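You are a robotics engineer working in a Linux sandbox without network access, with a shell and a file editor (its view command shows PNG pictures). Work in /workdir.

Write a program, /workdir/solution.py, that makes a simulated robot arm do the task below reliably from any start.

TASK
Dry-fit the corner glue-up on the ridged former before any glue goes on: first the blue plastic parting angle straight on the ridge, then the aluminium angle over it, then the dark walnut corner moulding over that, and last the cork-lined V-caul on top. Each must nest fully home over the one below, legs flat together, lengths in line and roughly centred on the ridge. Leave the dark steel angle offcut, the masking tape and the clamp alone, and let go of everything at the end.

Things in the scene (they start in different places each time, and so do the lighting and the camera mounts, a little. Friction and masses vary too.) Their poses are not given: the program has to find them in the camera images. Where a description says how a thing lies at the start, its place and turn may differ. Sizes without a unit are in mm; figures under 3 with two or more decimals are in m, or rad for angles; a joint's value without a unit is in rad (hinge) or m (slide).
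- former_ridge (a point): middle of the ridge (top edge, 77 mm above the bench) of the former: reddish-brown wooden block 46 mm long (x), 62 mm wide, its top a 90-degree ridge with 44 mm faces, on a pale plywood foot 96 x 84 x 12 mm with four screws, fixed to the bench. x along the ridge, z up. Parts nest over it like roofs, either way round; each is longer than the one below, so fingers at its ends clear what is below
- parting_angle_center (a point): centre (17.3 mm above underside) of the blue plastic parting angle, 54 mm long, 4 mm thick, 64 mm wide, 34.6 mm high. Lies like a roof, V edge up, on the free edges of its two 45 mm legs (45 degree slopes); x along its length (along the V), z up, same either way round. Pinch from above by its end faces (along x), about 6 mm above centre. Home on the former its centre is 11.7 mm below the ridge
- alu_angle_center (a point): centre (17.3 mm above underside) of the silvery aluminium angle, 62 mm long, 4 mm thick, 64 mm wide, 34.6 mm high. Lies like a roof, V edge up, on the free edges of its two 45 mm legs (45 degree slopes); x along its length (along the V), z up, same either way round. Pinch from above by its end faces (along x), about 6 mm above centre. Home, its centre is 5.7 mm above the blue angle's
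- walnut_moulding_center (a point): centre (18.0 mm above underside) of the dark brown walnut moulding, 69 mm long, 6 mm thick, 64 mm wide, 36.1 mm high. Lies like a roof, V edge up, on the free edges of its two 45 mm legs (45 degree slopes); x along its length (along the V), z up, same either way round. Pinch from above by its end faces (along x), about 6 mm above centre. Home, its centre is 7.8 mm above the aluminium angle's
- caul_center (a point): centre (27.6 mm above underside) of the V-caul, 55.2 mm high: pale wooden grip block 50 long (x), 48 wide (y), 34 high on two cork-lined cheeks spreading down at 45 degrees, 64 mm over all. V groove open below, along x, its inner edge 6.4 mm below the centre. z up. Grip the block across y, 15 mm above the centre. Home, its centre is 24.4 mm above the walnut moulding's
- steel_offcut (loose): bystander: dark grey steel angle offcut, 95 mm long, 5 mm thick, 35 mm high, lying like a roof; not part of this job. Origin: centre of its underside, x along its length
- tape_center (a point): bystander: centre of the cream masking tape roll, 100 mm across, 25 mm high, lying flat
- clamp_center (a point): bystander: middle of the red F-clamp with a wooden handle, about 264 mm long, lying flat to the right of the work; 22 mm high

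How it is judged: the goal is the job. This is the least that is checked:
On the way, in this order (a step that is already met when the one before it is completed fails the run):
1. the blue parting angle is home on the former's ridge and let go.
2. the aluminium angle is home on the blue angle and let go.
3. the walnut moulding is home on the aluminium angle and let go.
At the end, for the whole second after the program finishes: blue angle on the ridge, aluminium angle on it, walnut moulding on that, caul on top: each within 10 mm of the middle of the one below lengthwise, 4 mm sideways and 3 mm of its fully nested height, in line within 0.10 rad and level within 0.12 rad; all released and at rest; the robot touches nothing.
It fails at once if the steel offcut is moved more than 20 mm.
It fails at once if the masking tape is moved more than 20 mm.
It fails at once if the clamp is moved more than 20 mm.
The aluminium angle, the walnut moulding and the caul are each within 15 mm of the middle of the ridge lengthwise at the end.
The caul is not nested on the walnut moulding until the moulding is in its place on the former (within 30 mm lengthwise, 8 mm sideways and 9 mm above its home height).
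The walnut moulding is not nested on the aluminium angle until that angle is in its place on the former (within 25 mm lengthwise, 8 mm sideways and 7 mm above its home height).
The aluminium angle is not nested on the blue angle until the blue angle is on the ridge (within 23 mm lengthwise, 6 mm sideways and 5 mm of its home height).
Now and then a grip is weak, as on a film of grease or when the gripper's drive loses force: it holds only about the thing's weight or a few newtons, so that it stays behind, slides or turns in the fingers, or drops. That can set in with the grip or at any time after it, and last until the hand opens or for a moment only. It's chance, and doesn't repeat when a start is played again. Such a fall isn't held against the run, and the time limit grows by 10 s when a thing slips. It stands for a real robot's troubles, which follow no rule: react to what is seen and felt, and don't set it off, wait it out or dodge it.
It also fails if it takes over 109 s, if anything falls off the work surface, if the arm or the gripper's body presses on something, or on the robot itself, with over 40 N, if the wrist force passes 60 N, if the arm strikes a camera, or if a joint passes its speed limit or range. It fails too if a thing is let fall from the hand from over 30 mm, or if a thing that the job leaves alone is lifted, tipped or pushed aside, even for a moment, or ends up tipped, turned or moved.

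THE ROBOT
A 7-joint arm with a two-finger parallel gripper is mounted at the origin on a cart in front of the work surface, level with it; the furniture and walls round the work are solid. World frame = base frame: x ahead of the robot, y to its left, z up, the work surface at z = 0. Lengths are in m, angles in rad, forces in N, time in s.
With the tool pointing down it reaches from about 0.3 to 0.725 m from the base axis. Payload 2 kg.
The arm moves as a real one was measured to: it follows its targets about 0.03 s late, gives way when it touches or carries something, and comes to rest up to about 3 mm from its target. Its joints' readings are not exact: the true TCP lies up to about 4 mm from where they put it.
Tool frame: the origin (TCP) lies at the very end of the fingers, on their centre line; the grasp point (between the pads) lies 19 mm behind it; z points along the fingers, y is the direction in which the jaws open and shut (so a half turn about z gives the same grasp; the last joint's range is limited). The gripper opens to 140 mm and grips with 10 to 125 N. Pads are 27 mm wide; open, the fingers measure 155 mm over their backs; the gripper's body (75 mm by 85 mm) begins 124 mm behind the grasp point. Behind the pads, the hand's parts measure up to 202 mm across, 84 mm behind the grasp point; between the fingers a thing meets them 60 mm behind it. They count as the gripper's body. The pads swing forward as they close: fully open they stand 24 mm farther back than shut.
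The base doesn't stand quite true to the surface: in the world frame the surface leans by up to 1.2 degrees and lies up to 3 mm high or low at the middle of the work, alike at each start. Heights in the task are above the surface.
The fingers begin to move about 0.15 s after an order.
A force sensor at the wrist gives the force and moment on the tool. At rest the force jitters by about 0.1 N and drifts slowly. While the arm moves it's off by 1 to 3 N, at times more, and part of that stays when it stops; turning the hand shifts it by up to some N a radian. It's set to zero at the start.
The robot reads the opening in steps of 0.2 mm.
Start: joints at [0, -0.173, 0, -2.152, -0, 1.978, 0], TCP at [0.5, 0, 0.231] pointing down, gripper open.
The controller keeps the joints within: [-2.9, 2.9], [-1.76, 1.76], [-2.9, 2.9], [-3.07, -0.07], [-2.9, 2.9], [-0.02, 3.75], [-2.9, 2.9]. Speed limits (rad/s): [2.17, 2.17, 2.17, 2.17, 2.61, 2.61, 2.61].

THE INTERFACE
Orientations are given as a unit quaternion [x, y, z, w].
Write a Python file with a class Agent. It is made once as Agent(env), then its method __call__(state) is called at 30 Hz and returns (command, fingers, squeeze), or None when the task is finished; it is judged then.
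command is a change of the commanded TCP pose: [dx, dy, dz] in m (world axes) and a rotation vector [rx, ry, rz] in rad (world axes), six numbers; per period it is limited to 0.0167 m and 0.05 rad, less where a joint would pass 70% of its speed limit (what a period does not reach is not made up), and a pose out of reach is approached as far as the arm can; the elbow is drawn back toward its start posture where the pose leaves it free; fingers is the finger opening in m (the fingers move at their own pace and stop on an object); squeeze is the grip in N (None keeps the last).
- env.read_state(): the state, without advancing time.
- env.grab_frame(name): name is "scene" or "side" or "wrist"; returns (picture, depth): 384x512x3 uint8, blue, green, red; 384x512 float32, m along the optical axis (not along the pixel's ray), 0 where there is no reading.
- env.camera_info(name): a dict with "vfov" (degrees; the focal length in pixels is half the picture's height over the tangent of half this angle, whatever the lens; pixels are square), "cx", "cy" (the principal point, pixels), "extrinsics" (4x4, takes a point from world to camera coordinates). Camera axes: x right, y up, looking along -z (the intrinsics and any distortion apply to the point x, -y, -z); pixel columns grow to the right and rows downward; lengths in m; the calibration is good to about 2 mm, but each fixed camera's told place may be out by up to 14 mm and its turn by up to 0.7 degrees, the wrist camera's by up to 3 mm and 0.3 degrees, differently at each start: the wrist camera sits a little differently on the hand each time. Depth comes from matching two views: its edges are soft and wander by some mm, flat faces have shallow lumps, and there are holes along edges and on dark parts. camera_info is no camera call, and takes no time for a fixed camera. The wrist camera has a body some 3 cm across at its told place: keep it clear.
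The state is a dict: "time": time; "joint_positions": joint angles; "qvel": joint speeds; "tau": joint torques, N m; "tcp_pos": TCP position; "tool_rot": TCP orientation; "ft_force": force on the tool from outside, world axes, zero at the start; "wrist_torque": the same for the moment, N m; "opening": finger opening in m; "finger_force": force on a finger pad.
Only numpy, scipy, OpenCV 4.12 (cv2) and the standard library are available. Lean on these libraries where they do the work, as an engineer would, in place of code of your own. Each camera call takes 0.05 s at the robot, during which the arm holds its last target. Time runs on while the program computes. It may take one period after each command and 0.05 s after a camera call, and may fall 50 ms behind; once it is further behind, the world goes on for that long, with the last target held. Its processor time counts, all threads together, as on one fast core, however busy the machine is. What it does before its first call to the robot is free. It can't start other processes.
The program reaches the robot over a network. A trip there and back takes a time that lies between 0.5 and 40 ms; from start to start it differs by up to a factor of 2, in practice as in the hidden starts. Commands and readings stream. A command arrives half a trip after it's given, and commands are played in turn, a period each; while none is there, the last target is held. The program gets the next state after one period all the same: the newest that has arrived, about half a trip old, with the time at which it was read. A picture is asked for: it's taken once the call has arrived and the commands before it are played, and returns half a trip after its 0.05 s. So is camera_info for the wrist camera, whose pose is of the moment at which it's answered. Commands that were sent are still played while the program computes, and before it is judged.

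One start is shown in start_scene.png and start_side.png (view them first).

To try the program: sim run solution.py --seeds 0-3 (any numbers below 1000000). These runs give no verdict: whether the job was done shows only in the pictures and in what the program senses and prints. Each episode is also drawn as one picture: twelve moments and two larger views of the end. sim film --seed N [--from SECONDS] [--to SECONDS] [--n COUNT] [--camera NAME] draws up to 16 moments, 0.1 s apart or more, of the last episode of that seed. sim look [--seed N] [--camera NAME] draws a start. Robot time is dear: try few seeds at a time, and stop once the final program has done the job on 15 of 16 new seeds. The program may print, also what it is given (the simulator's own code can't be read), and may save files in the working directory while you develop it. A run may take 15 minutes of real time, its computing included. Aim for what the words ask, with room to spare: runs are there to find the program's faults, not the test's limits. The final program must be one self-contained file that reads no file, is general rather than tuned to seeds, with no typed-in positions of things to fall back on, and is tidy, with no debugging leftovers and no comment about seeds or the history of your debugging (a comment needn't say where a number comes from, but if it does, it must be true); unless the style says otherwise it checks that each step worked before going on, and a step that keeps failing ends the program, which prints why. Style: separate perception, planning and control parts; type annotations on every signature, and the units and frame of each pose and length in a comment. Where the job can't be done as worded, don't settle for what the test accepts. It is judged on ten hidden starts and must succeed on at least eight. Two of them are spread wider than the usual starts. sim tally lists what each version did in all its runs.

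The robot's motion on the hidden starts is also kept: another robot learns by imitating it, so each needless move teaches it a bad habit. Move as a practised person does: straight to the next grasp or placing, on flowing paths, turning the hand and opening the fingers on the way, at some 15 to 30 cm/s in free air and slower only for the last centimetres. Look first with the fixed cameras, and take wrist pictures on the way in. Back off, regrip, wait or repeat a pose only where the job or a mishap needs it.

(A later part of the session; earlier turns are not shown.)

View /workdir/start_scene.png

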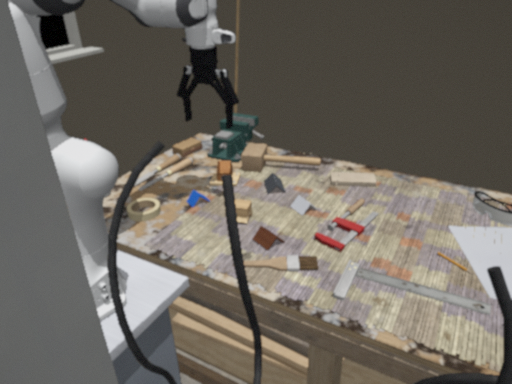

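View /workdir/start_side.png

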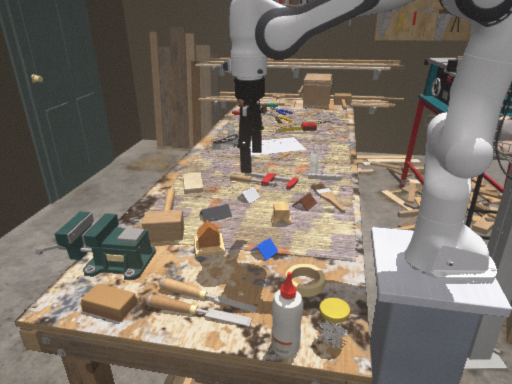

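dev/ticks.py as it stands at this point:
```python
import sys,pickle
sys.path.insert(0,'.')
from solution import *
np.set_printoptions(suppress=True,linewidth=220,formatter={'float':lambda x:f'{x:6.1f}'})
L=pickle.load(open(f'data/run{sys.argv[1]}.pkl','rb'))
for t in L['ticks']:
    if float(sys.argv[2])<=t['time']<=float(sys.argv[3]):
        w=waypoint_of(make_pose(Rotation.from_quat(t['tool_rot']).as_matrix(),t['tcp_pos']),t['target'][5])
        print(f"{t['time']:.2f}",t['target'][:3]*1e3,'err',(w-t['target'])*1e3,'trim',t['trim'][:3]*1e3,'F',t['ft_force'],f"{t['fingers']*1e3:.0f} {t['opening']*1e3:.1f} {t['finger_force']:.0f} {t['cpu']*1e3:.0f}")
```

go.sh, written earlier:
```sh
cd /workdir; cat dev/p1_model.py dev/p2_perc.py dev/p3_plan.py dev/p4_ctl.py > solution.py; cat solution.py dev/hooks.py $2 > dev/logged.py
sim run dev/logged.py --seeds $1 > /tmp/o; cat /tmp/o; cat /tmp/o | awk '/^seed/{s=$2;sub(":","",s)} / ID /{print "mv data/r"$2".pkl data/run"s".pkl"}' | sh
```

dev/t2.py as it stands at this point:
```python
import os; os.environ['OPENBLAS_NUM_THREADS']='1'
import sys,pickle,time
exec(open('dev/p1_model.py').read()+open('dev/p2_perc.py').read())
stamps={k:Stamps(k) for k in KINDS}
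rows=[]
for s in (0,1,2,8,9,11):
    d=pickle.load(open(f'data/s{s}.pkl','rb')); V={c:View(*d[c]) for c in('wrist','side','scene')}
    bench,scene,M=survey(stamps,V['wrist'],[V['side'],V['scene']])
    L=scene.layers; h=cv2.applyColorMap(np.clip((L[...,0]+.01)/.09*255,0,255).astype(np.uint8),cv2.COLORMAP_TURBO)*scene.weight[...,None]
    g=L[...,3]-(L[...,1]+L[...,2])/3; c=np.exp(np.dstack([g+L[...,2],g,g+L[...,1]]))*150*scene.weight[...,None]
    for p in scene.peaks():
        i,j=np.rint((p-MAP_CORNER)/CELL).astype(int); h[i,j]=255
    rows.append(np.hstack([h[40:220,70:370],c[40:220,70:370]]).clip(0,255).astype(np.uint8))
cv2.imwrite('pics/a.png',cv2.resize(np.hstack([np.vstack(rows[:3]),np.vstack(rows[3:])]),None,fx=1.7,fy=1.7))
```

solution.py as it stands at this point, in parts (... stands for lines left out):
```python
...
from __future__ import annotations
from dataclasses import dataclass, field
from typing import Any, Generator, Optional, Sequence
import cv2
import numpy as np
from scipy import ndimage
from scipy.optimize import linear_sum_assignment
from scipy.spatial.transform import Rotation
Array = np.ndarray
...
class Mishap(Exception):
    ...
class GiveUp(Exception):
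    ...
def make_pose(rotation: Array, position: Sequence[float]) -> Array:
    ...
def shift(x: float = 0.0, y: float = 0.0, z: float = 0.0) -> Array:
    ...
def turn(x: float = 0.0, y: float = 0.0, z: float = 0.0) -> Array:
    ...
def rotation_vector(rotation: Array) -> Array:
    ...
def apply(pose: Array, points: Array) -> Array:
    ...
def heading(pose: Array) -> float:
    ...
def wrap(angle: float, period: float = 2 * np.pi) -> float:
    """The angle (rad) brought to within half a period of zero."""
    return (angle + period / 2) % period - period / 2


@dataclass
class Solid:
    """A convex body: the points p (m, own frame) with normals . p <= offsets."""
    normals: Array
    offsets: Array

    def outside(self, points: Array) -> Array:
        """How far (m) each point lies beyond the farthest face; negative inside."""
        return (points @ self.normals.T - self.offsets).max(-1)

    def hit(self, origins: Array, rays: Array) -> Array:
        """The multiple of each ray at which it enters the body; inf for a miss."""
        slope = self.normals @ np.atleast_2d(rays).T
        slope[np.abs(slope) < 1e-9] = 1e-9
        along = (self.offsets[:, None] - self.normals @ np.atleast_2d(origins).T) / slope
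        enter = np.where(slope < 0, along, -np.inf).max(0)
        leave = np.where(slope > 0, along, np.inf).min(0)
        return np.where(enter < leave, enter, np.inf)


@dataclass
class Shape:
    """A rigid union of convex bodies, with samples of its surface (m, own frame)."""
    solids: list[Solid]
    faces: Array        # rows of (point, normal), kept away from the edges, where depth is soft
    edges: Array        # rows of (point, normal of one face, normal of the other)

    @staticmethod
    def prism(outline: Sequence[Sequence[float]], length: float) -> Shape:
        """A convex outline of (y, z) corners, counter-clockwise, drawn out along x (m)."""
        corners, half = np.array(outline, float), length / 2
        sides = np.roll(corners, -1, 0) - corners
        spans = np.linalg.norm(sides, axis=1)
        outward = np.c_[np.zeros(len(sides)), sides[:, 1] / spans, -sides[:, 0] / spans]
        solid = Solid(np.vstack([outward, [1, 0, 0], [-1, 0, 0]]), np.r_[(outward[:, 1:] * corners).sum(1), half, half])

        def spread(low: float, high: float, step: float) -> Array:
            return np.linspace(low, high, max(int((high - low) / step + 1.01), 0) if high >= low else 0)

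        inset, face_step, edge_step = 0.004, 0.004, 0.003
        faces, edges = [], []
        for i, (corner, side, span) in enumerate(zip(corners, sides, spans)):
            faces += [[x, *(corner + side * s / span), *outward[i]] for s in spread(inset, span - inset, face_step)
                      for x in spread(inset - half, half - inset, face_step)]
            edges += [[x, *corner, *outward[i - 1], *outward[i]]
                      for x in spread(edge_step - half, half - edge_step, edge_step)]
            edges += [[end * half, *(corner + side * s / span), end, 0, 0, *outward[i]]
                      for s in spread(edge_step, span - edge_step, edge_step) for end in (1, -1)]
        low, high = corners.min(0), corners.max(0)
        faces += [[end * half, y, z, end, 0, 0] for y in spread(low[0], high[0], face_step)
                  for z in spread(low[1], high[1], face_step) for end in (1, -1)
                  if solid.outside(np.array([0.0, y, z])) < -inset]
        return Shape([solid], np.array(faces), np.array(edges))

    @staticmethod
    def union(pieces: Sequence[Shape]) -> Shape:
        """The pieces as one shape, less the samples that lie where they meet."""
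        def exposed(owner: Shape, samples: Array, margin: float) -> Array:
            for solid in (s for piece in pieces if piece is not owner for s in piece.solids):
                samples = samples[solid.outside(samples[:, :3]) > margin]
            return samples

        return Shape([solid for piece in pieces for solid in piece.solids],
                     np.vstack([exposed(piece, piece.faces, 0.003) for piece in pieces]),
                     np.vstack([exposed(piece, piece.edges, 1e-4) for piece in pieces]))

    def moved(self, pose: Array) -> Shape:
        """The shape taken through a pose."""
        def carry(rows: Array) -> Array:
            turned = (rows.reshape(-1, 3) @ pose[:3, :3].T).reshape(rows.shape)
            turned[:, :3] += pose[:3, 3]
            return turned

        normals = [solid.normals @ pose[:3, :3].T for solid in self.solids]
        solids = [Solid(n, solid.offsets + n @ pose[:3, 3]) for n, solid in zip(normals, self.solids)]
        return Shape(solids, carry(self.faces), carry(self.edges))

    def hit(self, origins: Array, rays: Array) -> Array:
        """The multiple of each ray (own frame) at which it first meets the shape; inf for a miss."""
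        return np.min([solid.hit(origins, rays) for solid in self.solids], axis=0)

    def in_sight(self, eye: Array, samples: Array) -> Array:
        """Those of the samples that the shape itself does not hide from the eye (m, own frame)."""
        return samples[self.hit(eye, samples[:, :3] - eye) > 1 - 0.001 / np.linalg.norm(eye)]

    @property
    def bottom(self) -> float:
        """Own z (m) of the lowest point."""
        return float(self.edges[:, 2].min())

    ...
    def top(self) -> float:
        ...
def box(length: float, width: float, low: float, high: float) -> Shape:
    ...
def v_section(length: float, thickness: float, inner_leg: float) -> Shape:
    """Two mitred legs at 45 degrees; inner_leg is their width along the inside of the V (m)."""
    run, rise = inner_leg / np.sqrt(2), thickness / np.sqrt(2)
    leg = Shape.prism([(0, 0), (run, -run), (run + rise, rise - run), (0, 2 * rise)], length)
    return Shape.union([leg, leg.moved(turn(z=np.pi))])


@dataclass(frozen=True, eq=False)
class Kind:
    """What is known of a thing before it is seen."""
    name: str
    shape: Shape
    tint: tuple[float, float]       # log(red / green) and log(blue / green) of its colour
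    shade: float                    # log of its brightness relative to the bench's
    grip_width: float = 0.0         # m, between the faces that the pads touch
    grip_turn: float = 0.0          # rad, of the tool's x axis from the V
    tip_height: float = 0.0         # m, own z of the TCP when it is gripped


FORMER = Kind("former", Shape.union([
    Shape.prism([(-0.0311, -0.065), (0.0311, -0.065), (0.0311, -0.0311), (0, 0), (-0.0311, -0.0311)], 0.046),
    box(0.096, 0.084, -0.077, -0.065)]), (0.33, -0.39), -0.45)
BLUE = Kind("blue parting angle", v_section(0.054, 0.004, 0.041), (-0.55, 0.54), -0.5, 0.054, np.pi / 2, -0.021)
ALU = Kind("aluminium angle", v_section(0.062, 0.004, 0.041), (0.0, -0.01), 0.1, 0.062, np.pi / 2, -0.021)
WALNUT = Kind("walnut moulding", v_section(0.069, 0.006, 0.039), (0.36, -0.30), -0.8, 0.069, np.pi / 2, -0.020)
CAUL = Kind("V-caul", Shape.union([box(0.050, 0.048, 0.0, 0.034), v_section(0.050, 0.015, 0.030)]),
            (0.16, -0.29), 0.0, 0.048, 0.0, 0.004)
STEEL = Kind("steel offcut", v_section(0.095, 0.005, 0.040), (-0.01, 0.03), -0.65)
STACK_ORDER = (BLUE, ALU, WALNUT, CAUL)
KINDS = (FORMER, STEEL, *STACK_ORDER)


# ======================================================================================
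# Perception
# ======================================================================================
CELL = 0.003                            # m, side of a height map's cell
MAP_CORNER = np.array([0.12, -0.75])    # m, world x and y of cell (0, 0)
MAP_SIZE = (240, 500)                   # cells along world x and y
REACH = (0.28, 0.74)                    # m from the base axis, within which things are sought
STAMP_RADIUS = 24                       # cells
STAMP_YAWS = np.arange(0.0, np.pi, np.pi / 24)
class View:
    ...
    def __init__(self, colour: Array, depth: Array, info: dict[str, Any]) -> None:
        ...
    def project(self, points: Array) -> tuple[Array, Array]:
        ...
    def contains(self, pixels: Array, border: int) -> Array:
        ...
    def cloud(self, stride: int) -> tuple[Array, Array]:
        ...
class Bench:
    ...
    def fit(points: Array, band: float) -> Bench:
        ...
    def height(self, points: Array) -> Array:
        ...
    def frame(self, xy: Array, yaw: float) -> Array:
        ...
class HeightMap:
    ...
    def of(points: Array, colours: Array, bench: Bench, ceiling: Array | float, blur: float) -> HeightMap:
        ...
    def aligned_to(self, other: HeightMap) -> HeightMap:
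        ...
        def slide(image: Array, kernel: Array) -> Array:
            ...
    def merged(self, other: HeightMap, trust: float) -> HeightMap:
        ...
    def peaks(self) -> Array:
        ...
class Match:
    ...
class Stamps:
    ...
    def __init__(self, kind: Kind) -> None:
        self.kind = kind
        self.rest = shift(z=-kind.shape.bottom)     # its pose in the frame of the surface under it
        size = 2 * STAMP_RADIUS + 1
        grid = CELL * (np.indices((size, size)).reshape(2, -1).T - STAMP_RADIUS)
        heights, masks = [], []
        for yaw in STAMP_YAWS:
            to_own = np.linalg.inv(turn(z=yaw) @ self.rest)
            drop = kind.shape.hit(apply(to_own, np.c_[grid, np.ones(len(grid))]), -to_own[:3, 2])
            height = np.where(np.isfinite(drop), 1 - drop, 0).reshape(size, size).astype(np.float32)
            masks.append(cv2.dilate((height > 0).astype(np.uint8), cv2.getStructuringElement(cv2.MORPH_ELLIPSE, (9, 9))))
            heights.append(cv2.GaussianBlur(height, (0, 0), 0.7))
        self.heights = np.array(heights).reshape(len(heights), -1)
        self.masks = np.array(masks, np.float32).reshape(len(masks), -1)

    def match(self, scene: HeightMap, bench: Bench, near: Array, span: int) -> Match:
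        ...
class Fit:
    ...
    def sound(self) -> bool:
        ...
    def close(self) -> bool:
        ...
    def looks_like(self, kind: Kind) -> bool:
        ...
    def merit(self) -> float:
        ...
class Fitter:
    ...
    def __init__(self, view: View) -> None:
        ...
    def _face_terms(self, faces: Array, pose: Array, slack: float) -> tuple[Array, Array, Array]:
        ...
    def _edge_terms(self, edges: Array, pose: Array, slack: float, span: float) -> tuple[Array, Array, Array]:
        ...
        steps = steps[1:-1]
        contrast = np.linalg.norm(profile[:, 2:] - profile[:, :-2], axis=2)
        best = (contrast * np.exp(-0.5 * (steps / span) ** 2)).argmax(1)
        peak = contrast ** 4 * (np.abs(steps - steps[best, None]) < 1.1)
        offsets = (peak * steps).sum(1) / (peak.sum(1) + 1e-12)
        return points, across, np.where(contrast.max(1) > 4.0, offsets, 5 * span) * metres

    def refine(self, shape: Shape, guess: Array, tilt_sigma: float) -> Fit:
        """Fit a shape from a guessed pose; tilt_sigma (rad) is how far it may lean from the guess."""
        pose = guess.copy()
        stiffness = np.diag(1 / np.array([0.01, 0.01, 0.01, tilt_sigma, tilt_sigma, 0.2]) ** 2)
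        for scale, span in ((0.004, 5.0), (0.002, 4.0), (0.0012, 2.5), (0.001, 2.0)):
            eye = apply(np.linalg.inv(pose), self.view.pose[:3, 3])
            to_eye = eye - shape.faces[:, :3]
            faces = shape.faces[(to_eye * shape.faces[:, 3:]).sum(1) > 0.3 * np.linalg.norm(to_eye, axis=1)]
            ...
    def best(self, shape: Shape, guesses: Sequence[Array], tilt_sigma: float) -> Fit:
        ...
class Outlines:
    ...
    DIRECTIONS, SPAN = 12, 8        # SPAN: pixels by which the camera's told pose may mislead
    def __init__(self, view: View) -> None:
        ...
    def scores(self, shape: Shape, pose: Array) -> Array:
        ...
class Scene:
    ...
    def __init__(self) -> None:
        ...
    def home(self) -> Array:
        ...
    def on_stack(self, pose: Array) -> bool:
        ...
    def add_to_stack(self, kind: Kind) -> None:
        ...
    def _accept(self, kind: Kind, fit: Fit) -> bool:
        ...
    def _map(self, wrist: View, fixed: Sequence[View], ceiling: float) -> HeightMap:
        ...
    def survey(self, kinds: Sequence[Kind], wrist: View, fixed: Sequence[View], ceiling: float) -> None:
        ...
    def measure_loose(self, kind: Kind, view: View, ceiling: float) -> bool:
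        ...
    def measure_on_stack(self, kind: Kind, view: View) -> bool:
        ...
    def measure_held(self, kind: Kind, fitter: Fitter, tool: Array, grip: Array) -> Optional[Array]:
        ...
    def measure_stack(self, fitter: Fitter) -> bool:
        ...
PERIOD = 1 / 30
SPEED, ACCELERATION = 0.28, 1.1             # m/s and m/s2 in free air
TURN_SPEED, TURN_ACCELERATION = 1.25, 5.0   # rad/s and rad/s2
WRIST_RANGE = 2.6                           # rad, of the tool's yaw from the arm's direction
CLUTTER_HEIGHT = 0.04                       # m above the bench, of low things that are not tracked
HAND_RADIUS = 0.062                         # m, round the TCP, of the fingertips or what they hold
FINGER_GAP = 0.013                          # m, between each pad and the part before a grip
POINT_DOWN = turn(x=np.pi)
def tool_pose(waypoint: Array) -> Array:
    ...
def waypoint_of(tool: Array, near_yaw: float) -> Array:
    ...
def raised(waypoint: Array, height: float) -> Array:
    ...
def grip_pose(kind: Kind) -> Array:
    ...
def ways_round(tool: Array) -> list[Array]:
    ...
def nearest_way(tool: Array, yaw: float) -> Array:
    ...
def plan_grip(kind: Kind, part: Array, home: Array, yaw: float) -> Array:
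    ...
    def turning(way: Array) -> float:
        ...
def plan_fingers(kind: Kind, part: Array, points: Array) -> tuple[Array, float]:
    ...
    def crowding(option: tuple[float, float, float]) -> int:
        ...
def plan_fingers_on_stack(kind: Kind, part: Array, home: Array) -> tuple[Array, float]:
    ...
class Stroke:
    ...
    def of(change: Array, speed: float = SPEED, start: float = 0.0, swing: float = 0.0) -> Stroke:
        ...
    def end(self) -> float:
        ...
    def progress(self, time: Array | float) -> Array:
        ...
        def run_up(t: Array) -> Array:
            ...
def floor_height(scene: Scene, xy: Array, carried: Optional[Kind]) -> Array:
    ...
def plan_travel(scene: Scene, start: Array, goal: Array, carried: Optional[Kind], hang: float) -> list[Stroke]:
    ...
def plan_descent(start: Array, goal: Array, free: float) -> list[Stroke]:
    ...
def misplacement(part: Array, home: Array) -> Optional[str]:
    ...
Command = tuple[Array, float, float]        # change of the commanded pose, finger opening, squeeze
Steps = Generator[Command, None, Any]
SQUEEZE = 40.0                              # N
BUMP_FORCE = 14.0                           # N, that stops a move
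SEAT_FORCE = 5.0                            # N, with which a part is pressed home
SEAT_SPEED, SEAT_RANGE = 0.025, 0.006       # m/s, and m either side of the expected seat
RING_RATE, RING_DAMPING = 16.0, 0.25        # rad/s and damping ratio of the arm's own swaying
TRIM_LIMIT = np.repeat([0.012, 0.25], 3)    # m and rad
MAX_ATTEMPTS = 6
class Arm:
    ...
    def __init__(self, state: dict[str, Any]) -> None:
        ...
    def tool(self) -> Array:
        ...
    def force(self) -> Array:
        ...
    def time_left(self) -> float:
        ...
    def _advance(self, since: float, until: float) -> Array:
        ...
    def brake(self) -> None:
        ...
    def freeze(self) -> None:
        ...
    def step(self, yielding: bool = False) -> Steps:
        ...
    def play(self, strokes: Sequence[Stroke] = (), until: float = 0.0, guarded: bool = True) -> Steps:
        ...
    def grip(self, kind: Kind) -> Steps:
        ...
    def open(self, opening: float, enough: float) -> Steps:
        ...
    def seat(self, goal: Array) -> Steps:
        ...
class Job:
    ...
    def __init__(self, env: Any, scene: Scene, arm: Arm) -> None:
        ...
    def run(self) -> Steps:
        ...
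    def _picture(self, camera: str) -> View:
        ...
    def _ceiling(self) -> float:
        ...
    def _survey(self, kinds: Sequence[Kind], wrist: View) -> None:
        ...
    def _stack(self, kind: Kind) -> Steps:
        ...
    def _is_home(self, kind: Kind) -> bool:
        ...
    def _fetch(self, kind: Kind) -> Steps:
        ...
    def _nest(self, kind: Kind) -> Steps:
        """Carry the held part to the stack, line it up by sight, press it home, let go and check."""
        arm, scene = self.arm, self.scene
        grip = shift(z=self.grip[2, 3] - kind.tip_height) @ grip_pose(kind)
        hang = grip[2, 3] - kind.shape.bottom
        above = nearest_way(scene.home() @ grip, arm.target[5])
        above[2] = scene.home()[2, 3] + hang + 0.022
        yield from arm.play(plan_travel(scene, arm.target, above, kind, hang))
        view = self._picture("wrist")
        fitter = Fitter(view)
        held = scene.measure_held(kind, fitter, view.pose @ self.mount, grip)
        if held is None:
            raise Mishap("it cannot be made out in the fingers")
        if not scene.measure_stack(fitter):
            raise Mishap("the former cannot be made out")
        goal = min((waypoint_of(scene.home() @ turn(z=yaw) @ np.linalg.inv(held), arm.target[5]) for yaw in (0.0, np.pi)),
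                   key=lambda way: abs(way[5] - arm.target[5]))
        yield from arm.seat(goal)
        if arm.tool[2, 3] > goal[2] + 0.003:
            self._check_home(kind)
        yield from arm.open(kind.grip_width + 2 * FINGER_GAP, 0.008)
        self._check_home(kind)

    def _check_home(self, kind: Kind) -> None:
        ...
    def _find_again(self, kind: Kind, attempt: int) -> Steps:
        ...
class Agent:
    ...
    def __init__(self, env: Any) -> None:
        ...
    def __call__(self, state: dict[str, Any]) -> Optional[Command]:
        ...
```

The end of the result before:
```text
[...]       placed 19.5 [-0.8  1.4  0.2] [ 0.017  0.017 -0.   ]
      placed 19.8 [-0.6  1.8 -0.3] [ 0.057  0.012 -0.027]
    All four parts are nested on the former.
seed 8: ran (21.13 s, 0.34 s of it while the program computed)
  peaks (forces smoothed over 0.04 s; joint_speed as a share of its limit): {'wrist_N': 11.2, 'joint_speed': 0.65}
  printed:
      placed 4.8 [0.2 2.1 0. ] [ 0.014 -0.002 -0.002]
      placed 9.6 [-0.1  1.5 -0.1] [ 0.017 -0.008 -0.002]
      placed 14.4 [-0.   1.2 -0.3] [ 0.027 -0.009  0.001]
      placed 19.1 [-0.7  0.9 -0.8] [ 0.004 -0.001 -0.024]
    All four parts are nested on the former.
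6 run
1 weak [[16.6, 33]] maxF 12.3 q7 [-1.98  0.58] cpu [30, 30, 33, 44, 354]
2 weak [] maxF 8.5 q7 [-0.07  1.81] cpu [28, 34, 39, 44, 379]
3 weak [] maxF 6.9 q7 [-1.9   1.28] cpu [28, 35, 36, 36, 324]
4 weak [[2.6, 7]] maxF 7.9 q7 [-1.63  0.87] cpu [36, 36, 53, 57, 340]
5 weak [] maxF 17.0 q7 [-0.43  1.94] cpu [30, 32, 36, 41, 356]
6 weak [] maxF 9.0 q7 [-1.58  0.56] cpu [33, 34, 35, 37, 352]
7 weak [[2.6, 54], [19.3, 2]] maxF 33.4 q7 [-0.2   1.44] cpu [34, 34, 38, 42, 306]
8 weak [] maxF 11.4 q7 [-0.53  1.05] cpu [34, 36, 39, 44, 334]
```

```bash
cd /workdir; cat > dev/zoom.py <<'E'
import sys,pickle
sys.path.insert(0,'.')
from solution import *
np.set_printoptions(suppress=True,linewidth=200,precision=3)
ims=[]
for s in (8,6,3):
    L=pickle.load(open(f'data/run{s}.pkl','rb'))
    f=[f for f in L['fits'] if f[0]==4 and f[1]=='former'][-1]
    p=L['pics'][4];v=View(p['im'],p['dp'],p['info']); sh=FORMER.shape
    c0=v.project(f[3][None,:3,3])[0][0].astype(int); r,c=np.mgrid[c0[1]-85:c0[1]-15,c0[0]-75:c0[0]+75]
    rays=np.c_[(np.c_[c.ravel(),r.ravel()]-v.centre)/v.focal,np.ones(r.size)]
    M=np.linalg.inv(f[3])@v.pose; d=sh.hit(M[:3,3],rays@M[:3,:3].T).reshape(r.shape)
    e=v.depth[r,c]-d; im=cv2.applyColorMap(np.clip(np.nan_to_num(e,neginf=0)/.004*128+128,0,255).astype(np.uint8),cv2.COLORMAP_JET); im[~np.isfinite(d)|(v.depth[r,c]==0)]=0
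    K=6; col=cv2.resize(v.colour[r,c],None,fx=K,fy=K,interpolation=cv2.INTER_CUBIC)
    E=sh.in_sight(M[:3,3],sh.edges)
    for q in v.project(apply(f[3],E[:,:3]))[0]-[c[0,0],r[0,0]]: cv2.circle(col,tuple(np.rint((q+.5)*K-.5).astype(int).tolist()),1,(0,255,0),-1)
    ims.append(np.hstack([col,cv2.resize(im,None,fx=K,fy=K,interpolation=0)]))
cv2.imwrite('pics/a.png',np.vstack(ims))
E
python3 dev/zoom.py;  python3 dev/ticks.py 7 19.1 19.9;python3 dev/ticks.py 4 2.4 5.3 | awk 'NR%3==0'
```

View /workdir/pics/a.png

```text
19.12 [ 578.2 -283.1  129.7] err [  -0.5   -0.5    5.3   -4.0   10.8   -0.7] trim [  -0.4   -1.0    1.2] F [   1.6   -0.3   -0.3] 34 46.5 40 0
19.16 [ 578.2 -283.1  124.7] err [  -0.5   -0.6    5.7   -2.2    6.8   -0.1] trim [  -0.3   -0.9    1.2] F [   0.1   -0.7   -2.1] 34 46.5 40 0
19.19 [ 578.2 -283.1  119.7] err [  -1.0   -0.8    5.5   -0.8    4.2   -0.4] trim [  -0.2   -0.8    1.2] F [   0.8   -0.7   -1.6] 34 46.5 40 0
19.23 [ 578.2 -283.1  115.1] err [  -1.7   -1.2    5.0   -0.5    3.4   -0.8] trim [   0.1   -0.6    1.2] F [  -0.6   -1.0   -1.7] 34 47.0 30 1
19.26 [ 578.2 -283.1  111.2] err [  -2.1   -1.4    4.2   -0.5    3.5   -1.1] trim [   0.3   -0.5    1.2] F [  -1.2   -1.3   -2.0] 34 47.5 13 0
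19.29 [ 578.2 -283.1  108.3] err [  -1.8   -1.3    3.2   -0.5    3.3   -0.7] trim [   0.6   -0.3    1.3] F [  -0.9   -1.3   -2.8] 34 47.7 10 0
19.32 [ 578.2 -283.1  106.4] err [  -1.0   -0.8    2.3   -0.5    2.7    0.3] trim [   0.7   -0.2    1.3] F [   0.1   -0.7   -3.1] 34 46.0 47 0
19.36 [ 578.2 -283.1  105.2] err [  -0.2   -0.4    1.5   -0.6    1.8    1.4] trim [   0.7   -0.2    1.3] F [  -0.8    1.0    5.0] 34 46.0 48 1
19.39 [ 578.2 -283.1  104.3] err [  -0.7    0.2    1.6    0.5    3.6    1.7] trim [   0.7   -0.2    1.3] F [  -2.0   -0.6    3.3] 34 46.0 48 0
19.43 [ 578.2 -283.1  103.5] err [  -0.7    0.2    2.6    0.4    3.4    1.5] trim [   0.8   -0.2    1.1] F [  -2.1    0.3    0.9] 34 46.0 47 1
19.46 [ 578.2 -283.1  102.7] err [  -0.8    0.2    3.3    0.4    3.4    1.4] trim [   0.8   -0.2    1.1] F [  -2.3    0.6    4.8] 34 46.0 48 0
19.49 [ 578.2 -283.1  102.7] err [  -0.7    0.2    3.2    0.3    3.1    1.4] trim [   0.8   -0.2    1.1] F [  -3.4    1.1    7.1] 74 46.0 48 15
19.58 [ 578.2 -283.1  102.7] err [  -0.7    0.2    3.2    0.2    3.0    1.3] trim [   0.8   -0.2    1.1] F [  -2.9    0.8    5.5] 74 46.0 48 0
19.62 [ 578.2 -283.1  102.7] err [  -0.7    0.2    3.2    0.2    3.0    1.3] trim [   0.8   -0.2    1.1] F [  -3.1    0.9    5.4] 74 46.0 48 0
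19.65 [ 578.2 -283.1  102.7] err [  -0.7    0.2    3.2    0.2    3.0    1.3] trim [   0.8   -0.2    1.1] F [  -3.1    1.0    5.2] 74 46.0 48 0
19.68 [ 578.2 -283.1  102.7] err [  -0.7    0.2    3.2    0.2    3.0    1.3] trim [   0.8   -0.2    1.1] F [  -3.0    0.9    5.2] 74 46.0 48 0
19.72 [ 578.2 -283.1  102.7] err [  -0.8    0.2    3.2    0.3    3.0    1.3] trim [   0.8   -0.2    1.1] F [  -0.5   -0.4    0.2] 74 48.5 0 0
19.75 [ 578.2 -283.1  102.7] err [  -0.3    0.0    2.8   -0.3    1.6    1.3] trim [   0.8   -0.2    1.1] F [  -0.2   -0.4    0.5] 74 56.0 0 0
19.78 [ 578.2 -283.1  102.7] err [   0.4   -0.2    2.3   -1.1   -0.4    1.5] trim [   0.8   -0.2    1.1] F [  -0.2   -0.6   -0.0] 74 64.2 0 1
19.82 [ 578.2 -283.1  102.7] err [   0.9   -0.3    1.7   -1.6   -1.7    1.6] trim [   0.7   -0.2    0.9] F [   0.0   -0.2   -0.0] 74 72.1 0 17
19.90 [ 578.2 -283.1  103.2] err [   0.9   -0.1    0.6   -1.4   -1.6    1.7] trim [   0.6   -0.2    0.7] F [  -0.4   -0.0   -0.6] 74 74.1 0 0
2.48 [ 468.3   43.2    2.8] err [   1.1    0.2    0.5   -0.6   -3.2    0.4] trim [   0.4    0.1   -0.5] F [  -0.3    0.5    0.8] 40 52.2 40 0
2.58 [ 468.3   43.2    8.6] err [   1.2   -0.2   -3.5   -1.5   -3.1   -0.2] trim [  -0.1    0.1   -0.6] F [   0.2    0.4   -2.4] 40 52.2 40 0
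2.67 [ 468.3   43.2   24.7] err [   1.8   -0.6   -7.4   -2.8   -4.1   -1.2] trim [  -0.7    0.4   -0.5] F [   0.6    0.4   -2.0] 40 53.9 3 0
2.77 [ 469.3   40.1   49.3] err [   1.6    0.8   -8.5   -2.4   -5.6   -1.0] trim [  -1.5    0.7   -0.6] F [  -0.7    1.5   -0.5] 40 53.9 2 0
2.88 [ 471.9   32.2   75.4] err [   0.4    0.9   -7.3   -2.0   -4.8   -1.4] trim [  -2.1    1.1   -0.7] F [   0.3   -1.1    0.7] 80 40.4 0 0
2.98 [ 473.4   27.7   90.2] err [  -1.0    1.1   -3.4   -0.8   -0.1   -1.1] trim [  -2.2    1.3   -0.8] F [   0.5    0.7    2.5] 80 39.9 0 0
3.08 [ 473.6   27.1   92.2] err [  -1.3    1.2   -0.9   -0.7    3.2    0.1] trim [  -1.7    0.9   -0.6] F [   0.4    0.6    0.3] 80 58.1 0 0
3.17 [ 473.6   27.1   92.2] err [  -1.2    0.1   -0.8   -0.5    3.4   -0.3] trim [  -1.4    0.9   -0.4] F [   0.0    0.1    0.2] 80 79.5 0 0
3.27 [ 473.6   27.1   92.2] err [  -1.0   -0.1   -0.7   -0.4    3.2   -0.1] trim [  -0.9    0.9   -0.1] F [   0.2    0.3    0.0] 80 80.0 0 0
3.38 [ 473.6   27.1   92.2] err [  -0.7    0.0   -0.4   -0.3    2.6    0.1] trim [  -0.6    0.9    0.1] F [   0.5    0.6    0.2] 80 80.0 0 0
3.58 [ 472.8   30.1   89.4] err [  -0.2   -1.8    1.7    2.1    3.0    4.4] trim [  -0.3    0.8    0.2] F [   1.2   -1.4    2.1] 80 80.0 0 1
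3.68 [ 470.5   39.3   78.3] err [  -0.3   -2.2    5.0    8.0    4.3    4.3] trim [   0.1    0.6    0.2] F [  -0.3    0.6    0.8] 80 80.0 0 1
3.78 [ 469.8   42.2   69.8] err [  -0.7    0.2    3.0    2.1    2.2    2.1] trim [   0.4    0.4    0.2] F [  -0.1    2.0   -1.6] 80 80.0 0 0
3.88 [ 469.8   42.2   68.9] err [   0.1    0.7    0.7    1.0   -0.3    1.0] trim [   0.5    0.2   -0.1] F [   0.0    0.5   -0.5] 80 80.0 0 53
4.09 [ 469.7   42.1   63.8] err [  -0.3    0.5    3.2   -2.6   -1.9   -0.7] trim [   0.5   -0.1   -0.2] F [   0.1    0.5    1.5] 80 80.0 0 1
4.19 [ 469.6   42.1   50.1] err [  -0.9   -0.2    5.2   -2.7    1.5   -1.2] trim [   0.8   -0.1   -0.1] F [  -0.0   -1.0    0.1] 80 80.0 0 0
4.29 [ 469.6   42.1   35.1] err [  -0.1   -0.1    5.0    1.2    2.4   -1.3] trim [   1.0    0.0   -0.0] F [   0.6   -0.2   -1.5] 80 80.0 0 0
4.39 [ 469.6   42.1   20.1] err [  -0.2    0.1    4.8    2.0    1.1    1.7] trim [   1.0   -0.0    0.1] F [  -0.2    0.2   -0.5] 80 80.0 0 0
4.49 [ 469.6   42.1    6.7] err [  -0.2   -0.0    4.2    1.1    0.1    0.8] trim [   1.1   -0.0    0.1] F [  -0.1    0.3   -1.8] 80 80.0 0 0
4.59 [ 469.6   42.1    2.2] err [   0.5   -0.0    1.2    0.8   -1.0    0.5] trim [   1.1   -0.0    0.1] F [   0.4    0.7   -1.5] 40 80.0 0 0
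4.69 [ 469.6   42.1    2.2] err [   0.8   -0.1    0.6    0.2   -2.0    0.3] trim [   0.8    0.0   -0.1] F [   0.7    0.4    0.1] 40 77.6 0 0
4.79 [ 469.6   42.1    2.2] err [   0.8    0.1    0.5    0.0   -2.0    0.3] trim [   0.5   -0.0   -0.3] F [  -0.4    0.4    2.0] 40 53.6 5 0
4.89 [ 469.6   42.1    2.6] err [   1.1    0.2    0.5   -0.0   -2.9    0.4] trim [   0.3   -0.1   -0.5] F [   0.4    0.8    0.8] 40 52.2 40 0
4.99 [ 469.6   42.1    8.4] err [   1.2   -0.2   -3.5   -0.7   -3.1   -0.0] trim [  -0.2   -0.1   -0.6] F [   0.2    0.4   -2.6] 40 52.2 40 0
5.09 [ 469.6   42.1   24.4] err [   1.7   -0.8   -7.5   -3.1   -4.3   -1.4] trim [  -0.8    0.2   -0.6] F [   0.3    1.6   -2.8] 40 52.2 40 0
5.19 [ 470.6   39.0   49.1] err [   1.4    0.8   -8.6   -2.9   -5.7   -1.1] trim [  -1.5    0.6   -0.6] F [  -0.4    1.6   -1.7] 40 52.2 40 0
5.29 [ 474.4   27.4   75.5] err [  -0.7    4.0   -7.7   -2.1   -5.0   -2.1] trim [  -2.1    0.9   -0.7] F [  -0.4    2.7    0.8] 40 52.2 40 0
```

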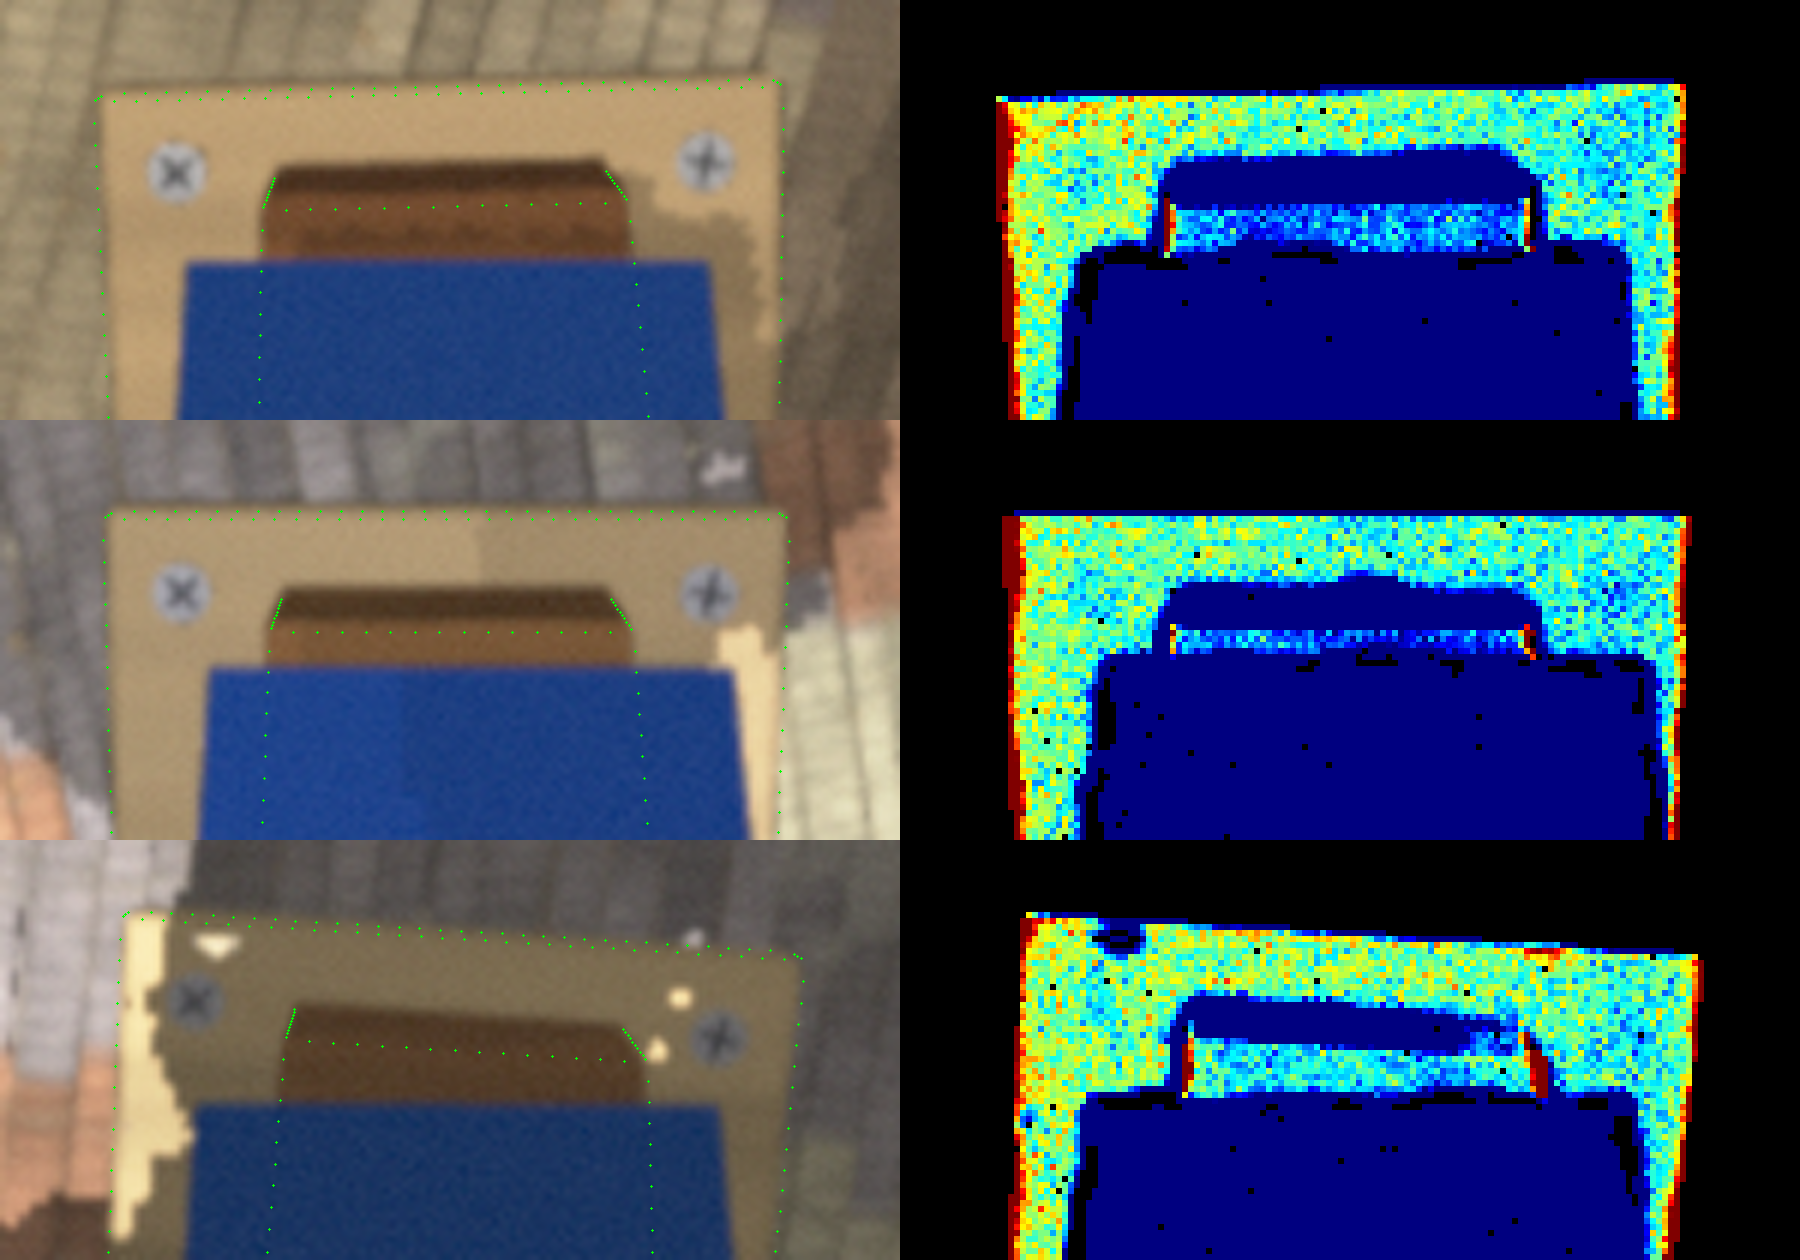

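```bash
cd /workdir; python3 - <<'E'
m=open('dev/p1_model.py').read()
a=m.index('    @property\n    def bottom'); b=m.index('    @property\n    def top')
m=m[:a]+m[b:]
m=m.replace('''    shape: Shape
    tint:''','''    shape: Shape
    underside: float                # m, own z of the bench when it stands upright there
    tint:''')
a=m.index('FORMER = Kind'); b=m.index('STACK_ORDER =')
m=m[:a]+'''# Only the top of the former's foot is modelled, as its upper edges are the ones that show.  The
# block floats a hair above it, so that the line where the two meet counts as an outline.
FORMER = Kind("former", Shape.union([
    Shape.prism([(-0.0311, -0.0648), (0.0311, -0.0648), (0.0311, -0.0311), (0, 0), (-0.0311, -0.0311)], 0.046),
    box(0.096, 0.084, -0.0655, -0.065)]), -0.077, (0.33, -0.39), -0.45)
STEEL = Kind("steel offcut", v_section(0.095, 0.005, 0.040), -0.0283, (-0.01, 0.03), -0.65)
BLUE = Kind("blue parting angle", v_section(0.054, 0.004, 0.041), -0.029, (-0.55, 0.54), -0.5,
            0.054, np.pi / 2, -0.021)
ALU = Kind("aluminium angle", v_section(0.062, 0.004, 0.041), -0.029, (0.0, -0.01), 0.1,
           0.062, np.pi / 2, -0.021)
WALNUT = Kind("walnut moulding", v_section(0.069, 0.006, 0.039), -0.0276, (0.36, -0.30), -0.8,
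              0.069, np.pi / 2, -0.020)
CAUL = Kind("V-caul", Shape.union([box(0.050, 0.048, 0.0, 0.034), v_section(0.050, 0.015, 0.030)]), -0.0212,
            (0.16, -0.29), 0.0, 0.048, 0.0, 0.004)
'''+m[b:]
open('dev/p1_model.py','w').write(m)
for f in ('p2_perc','p4_ctl'):
    p=open(f'dev/{f}.py').read().replace('kind.shape.bottom','kind.underside'); open(f'dev/{f}.py','w').write(p)
E
cat dev/p1_model.py dev/p2_perc.py dev/p3_plan.py dev/p4_ctl.py > solution.py
cat > dev/t4.py <<'E'
import sys,pickle
sys.path.insert(0,'.')
from solution import *
np.set_printoptions(suppress=True,linewidth=200,precision=2)
for s in (1,2,3,5,6,7,8):
    L=pickle.load(open(f'data/run{s}.pkl','rb'))
    f=[f for f in L['fits'] if f[0]==4 and f[1]=='former'][-1]; b=[f for f in L['fits'] if f[0]==5][-1]
    p=L['pics'][4];g=Fitter(View(p['im'],p['dp'],p['info'])).refine(FORMER.shape,f[2],.005)
    print(s,(np.linalg.inv(f[3])@b[3])[:3,3]*1e3,(np.linalg.inv(g.pose)@b[3])[:3,3]*1e3,round(g.seen,2),round(g.faces,2),round(g.edges,2))
E
python3 dev/t4.py
cat > dev/drop.py <<'E'

_R=np.random.default_rng(); _S={'kind':None,'n':0,'at':0,'done':set()}
def FAULT(s,st,r):
    k=s.arm.load
    if k is not None and k not in _S['done']:
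        if _S['kind'] is not k: _S.update(kind=k,n=0,at=int(_R.uniform(.15,1.05)*s.arm.time_left*30))
        _S['n']+=1
        if _S['n']>_S['at']+4: _S['done'].add(k); print('  DROP',k.name,round(st['time'],1),st['tcp_pos'].round(3))
        elif _S['n']>_S['at']: return r[0],k.grip_width+.006,r[2]
    return r
E
sh dev/go.sh 9-11 dev/drop.py| grep -v -e seat -e drawn -e ID
```

```text
1 [-0.29  1.77  0.52] [-0.18  0.74  0.68] 0.19 1.0 1.0
2 [0.31 1.05 0.62] [ 0.49 -0.02  0.36] 0.17 0.97 1.0
3 [-0.39  0.87 -0.01] [-0.13  0.06  0.17] 0.19 0.97 0.94
5 [0.45 1.52 0.39] [0.53 0.61 0.32] 0.2 1.0 1.0
6 [-0.18  1.9   0.51] [-0.04  0.83  0.14] 0.16 1.0 0.99
7 [0.46 1.46 0.27] [0.6  0.52 0.09] 0.16 1.0 1.0
8 [0.17 2.09 0.02] [ 0.2   1.05 -0.21] 0.2 1.0 0.82
seed 9: ran (34.03 s, 1.57 s of it while the program computed)
  peaks (forces smoothed over 0.04 s; joint_speed as a share of its limit): {'wrist_N': 6.34, 'joint_speed': 0.6}
  printed:
      DROP blue parting angle 2.8 [ 0.533 -0.027  0.053]
    3.0 s, blue parting angle: it slipped from the fingers.
      placed 7.7 [-0.2  0.4  1.3] [ 0.003 -0.006 -0.003]
      DROP aluminium angle 10.3 [ 0.479 -0.331  0.064]
    10.6 s, aluminium angle: it slipped from the fingers.
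      placed 15.0 [-0.1  0.4  1.1] [ 0.004 -0.01  -0.003]
      DROP walnut moulding 19.7 [ 0.624 -0.26   0.115]
    20.1 s, walnut moulding: it slipped from the fingers.
    23.4 s, walnut moulding: it is not where it was expected.
    25.9 s, walnut moulding: it is not where it was expected.
    28.6 s, walnut moulding: it is not where it was expected.
    30.5 s, walnut moulding: it is not where it was expected.
    32.6 s, walnut moulding: it is not where it was expected.
    Stopped: the walnut moulding is not home after 6 attempts.
seed 10: ran (31.72 s, 0.67 s of it while the program computed)
  peaks (forces smoothed over 0.04 s; joint_speed as a share of its limit): {'wrist_N': 7.44, 'joint_speed': 0.58}
  printed:
      DROP blue parting angle 4.7 [ 0.438 -0.252  0.104]
    4.9 s, blue parting angle: it slipped from the fingers.
      placed 5.4 [-2.2 -0.1  0.2] [ 0.021 -0.009  0.001]
      DROP aluminium angle 8.6 [ 0.462 -0.133  0.107]
    8.8 s, aluminium angle: it slipped from the fingers.
      placed 13.7 [0.  0.4 0.5] [ 0.011 -0.01  -0.004]
      DROP walnut moulding 16.9 [ 0.675 -0.094  0.06 ]
    17.1 s, walnut moulding: it slipped from the fingers.
      placed 22.0 [-0.3 -0.1  0.1] [ 0.027 -0.013  0.002]
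      DROP V-caul 25.9 [ 0.443 -0.199  0.141]
    26.2 s, V-caul: it slipped from the fingers.
      placed 26.7 [19.2  5.5  0.2] [ 0.01  -0.007  0.016]
      placed 29.7 [ 0.  -0.4 -0. ] [0.001 0.004 0.009]
    All four parts are nested on the former.
seed 11: ran (29.95 s, 1.67 s of it while the program computed)
  peaks (forces smoothed over 0.04 s; joint_speed as a share of its limit): {'wrist_N': 6.43, 'joint_speed': 0.58}
  printed:
      DROP blue parting angle 4.0 [0.461 0.061 0.103]
    4.2 s, blue parting angle: the former cannot be made out.
    4.4 s, blue parting angle: it slipped from the fingers.
      placed 4.9 [ 3.8 -1.   0.4] [ 0.019 -0.005  0.005]
      DROP aluminium angle 8.6 [ 0.553 -0.355  0.103]
    8.9 s, aluminium angle: it slipped from the fingers.
      placed 14.4 [0.6 0.7 0.5] [-0.003 -0.008  0.007]
      DROP walnut moulding 19.3 [0.485 0.002 0.114]
    19.5 s, walnut moulding: it slipped from the fingers.
    21.7 s, walnut moulding: it is not where it was expected.
    23.1 s, walnut moulding: it is not where it was expected.
    24.7 s, walnut moulding: it is not where it was expected.
    26.5 s, walnut moulding: it is not where it was expected.
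    28.5 s, walnut moulding: it is not where it was expected.
    Stopped: the walnut moulding is not home after 6 attempts.
3 run
```

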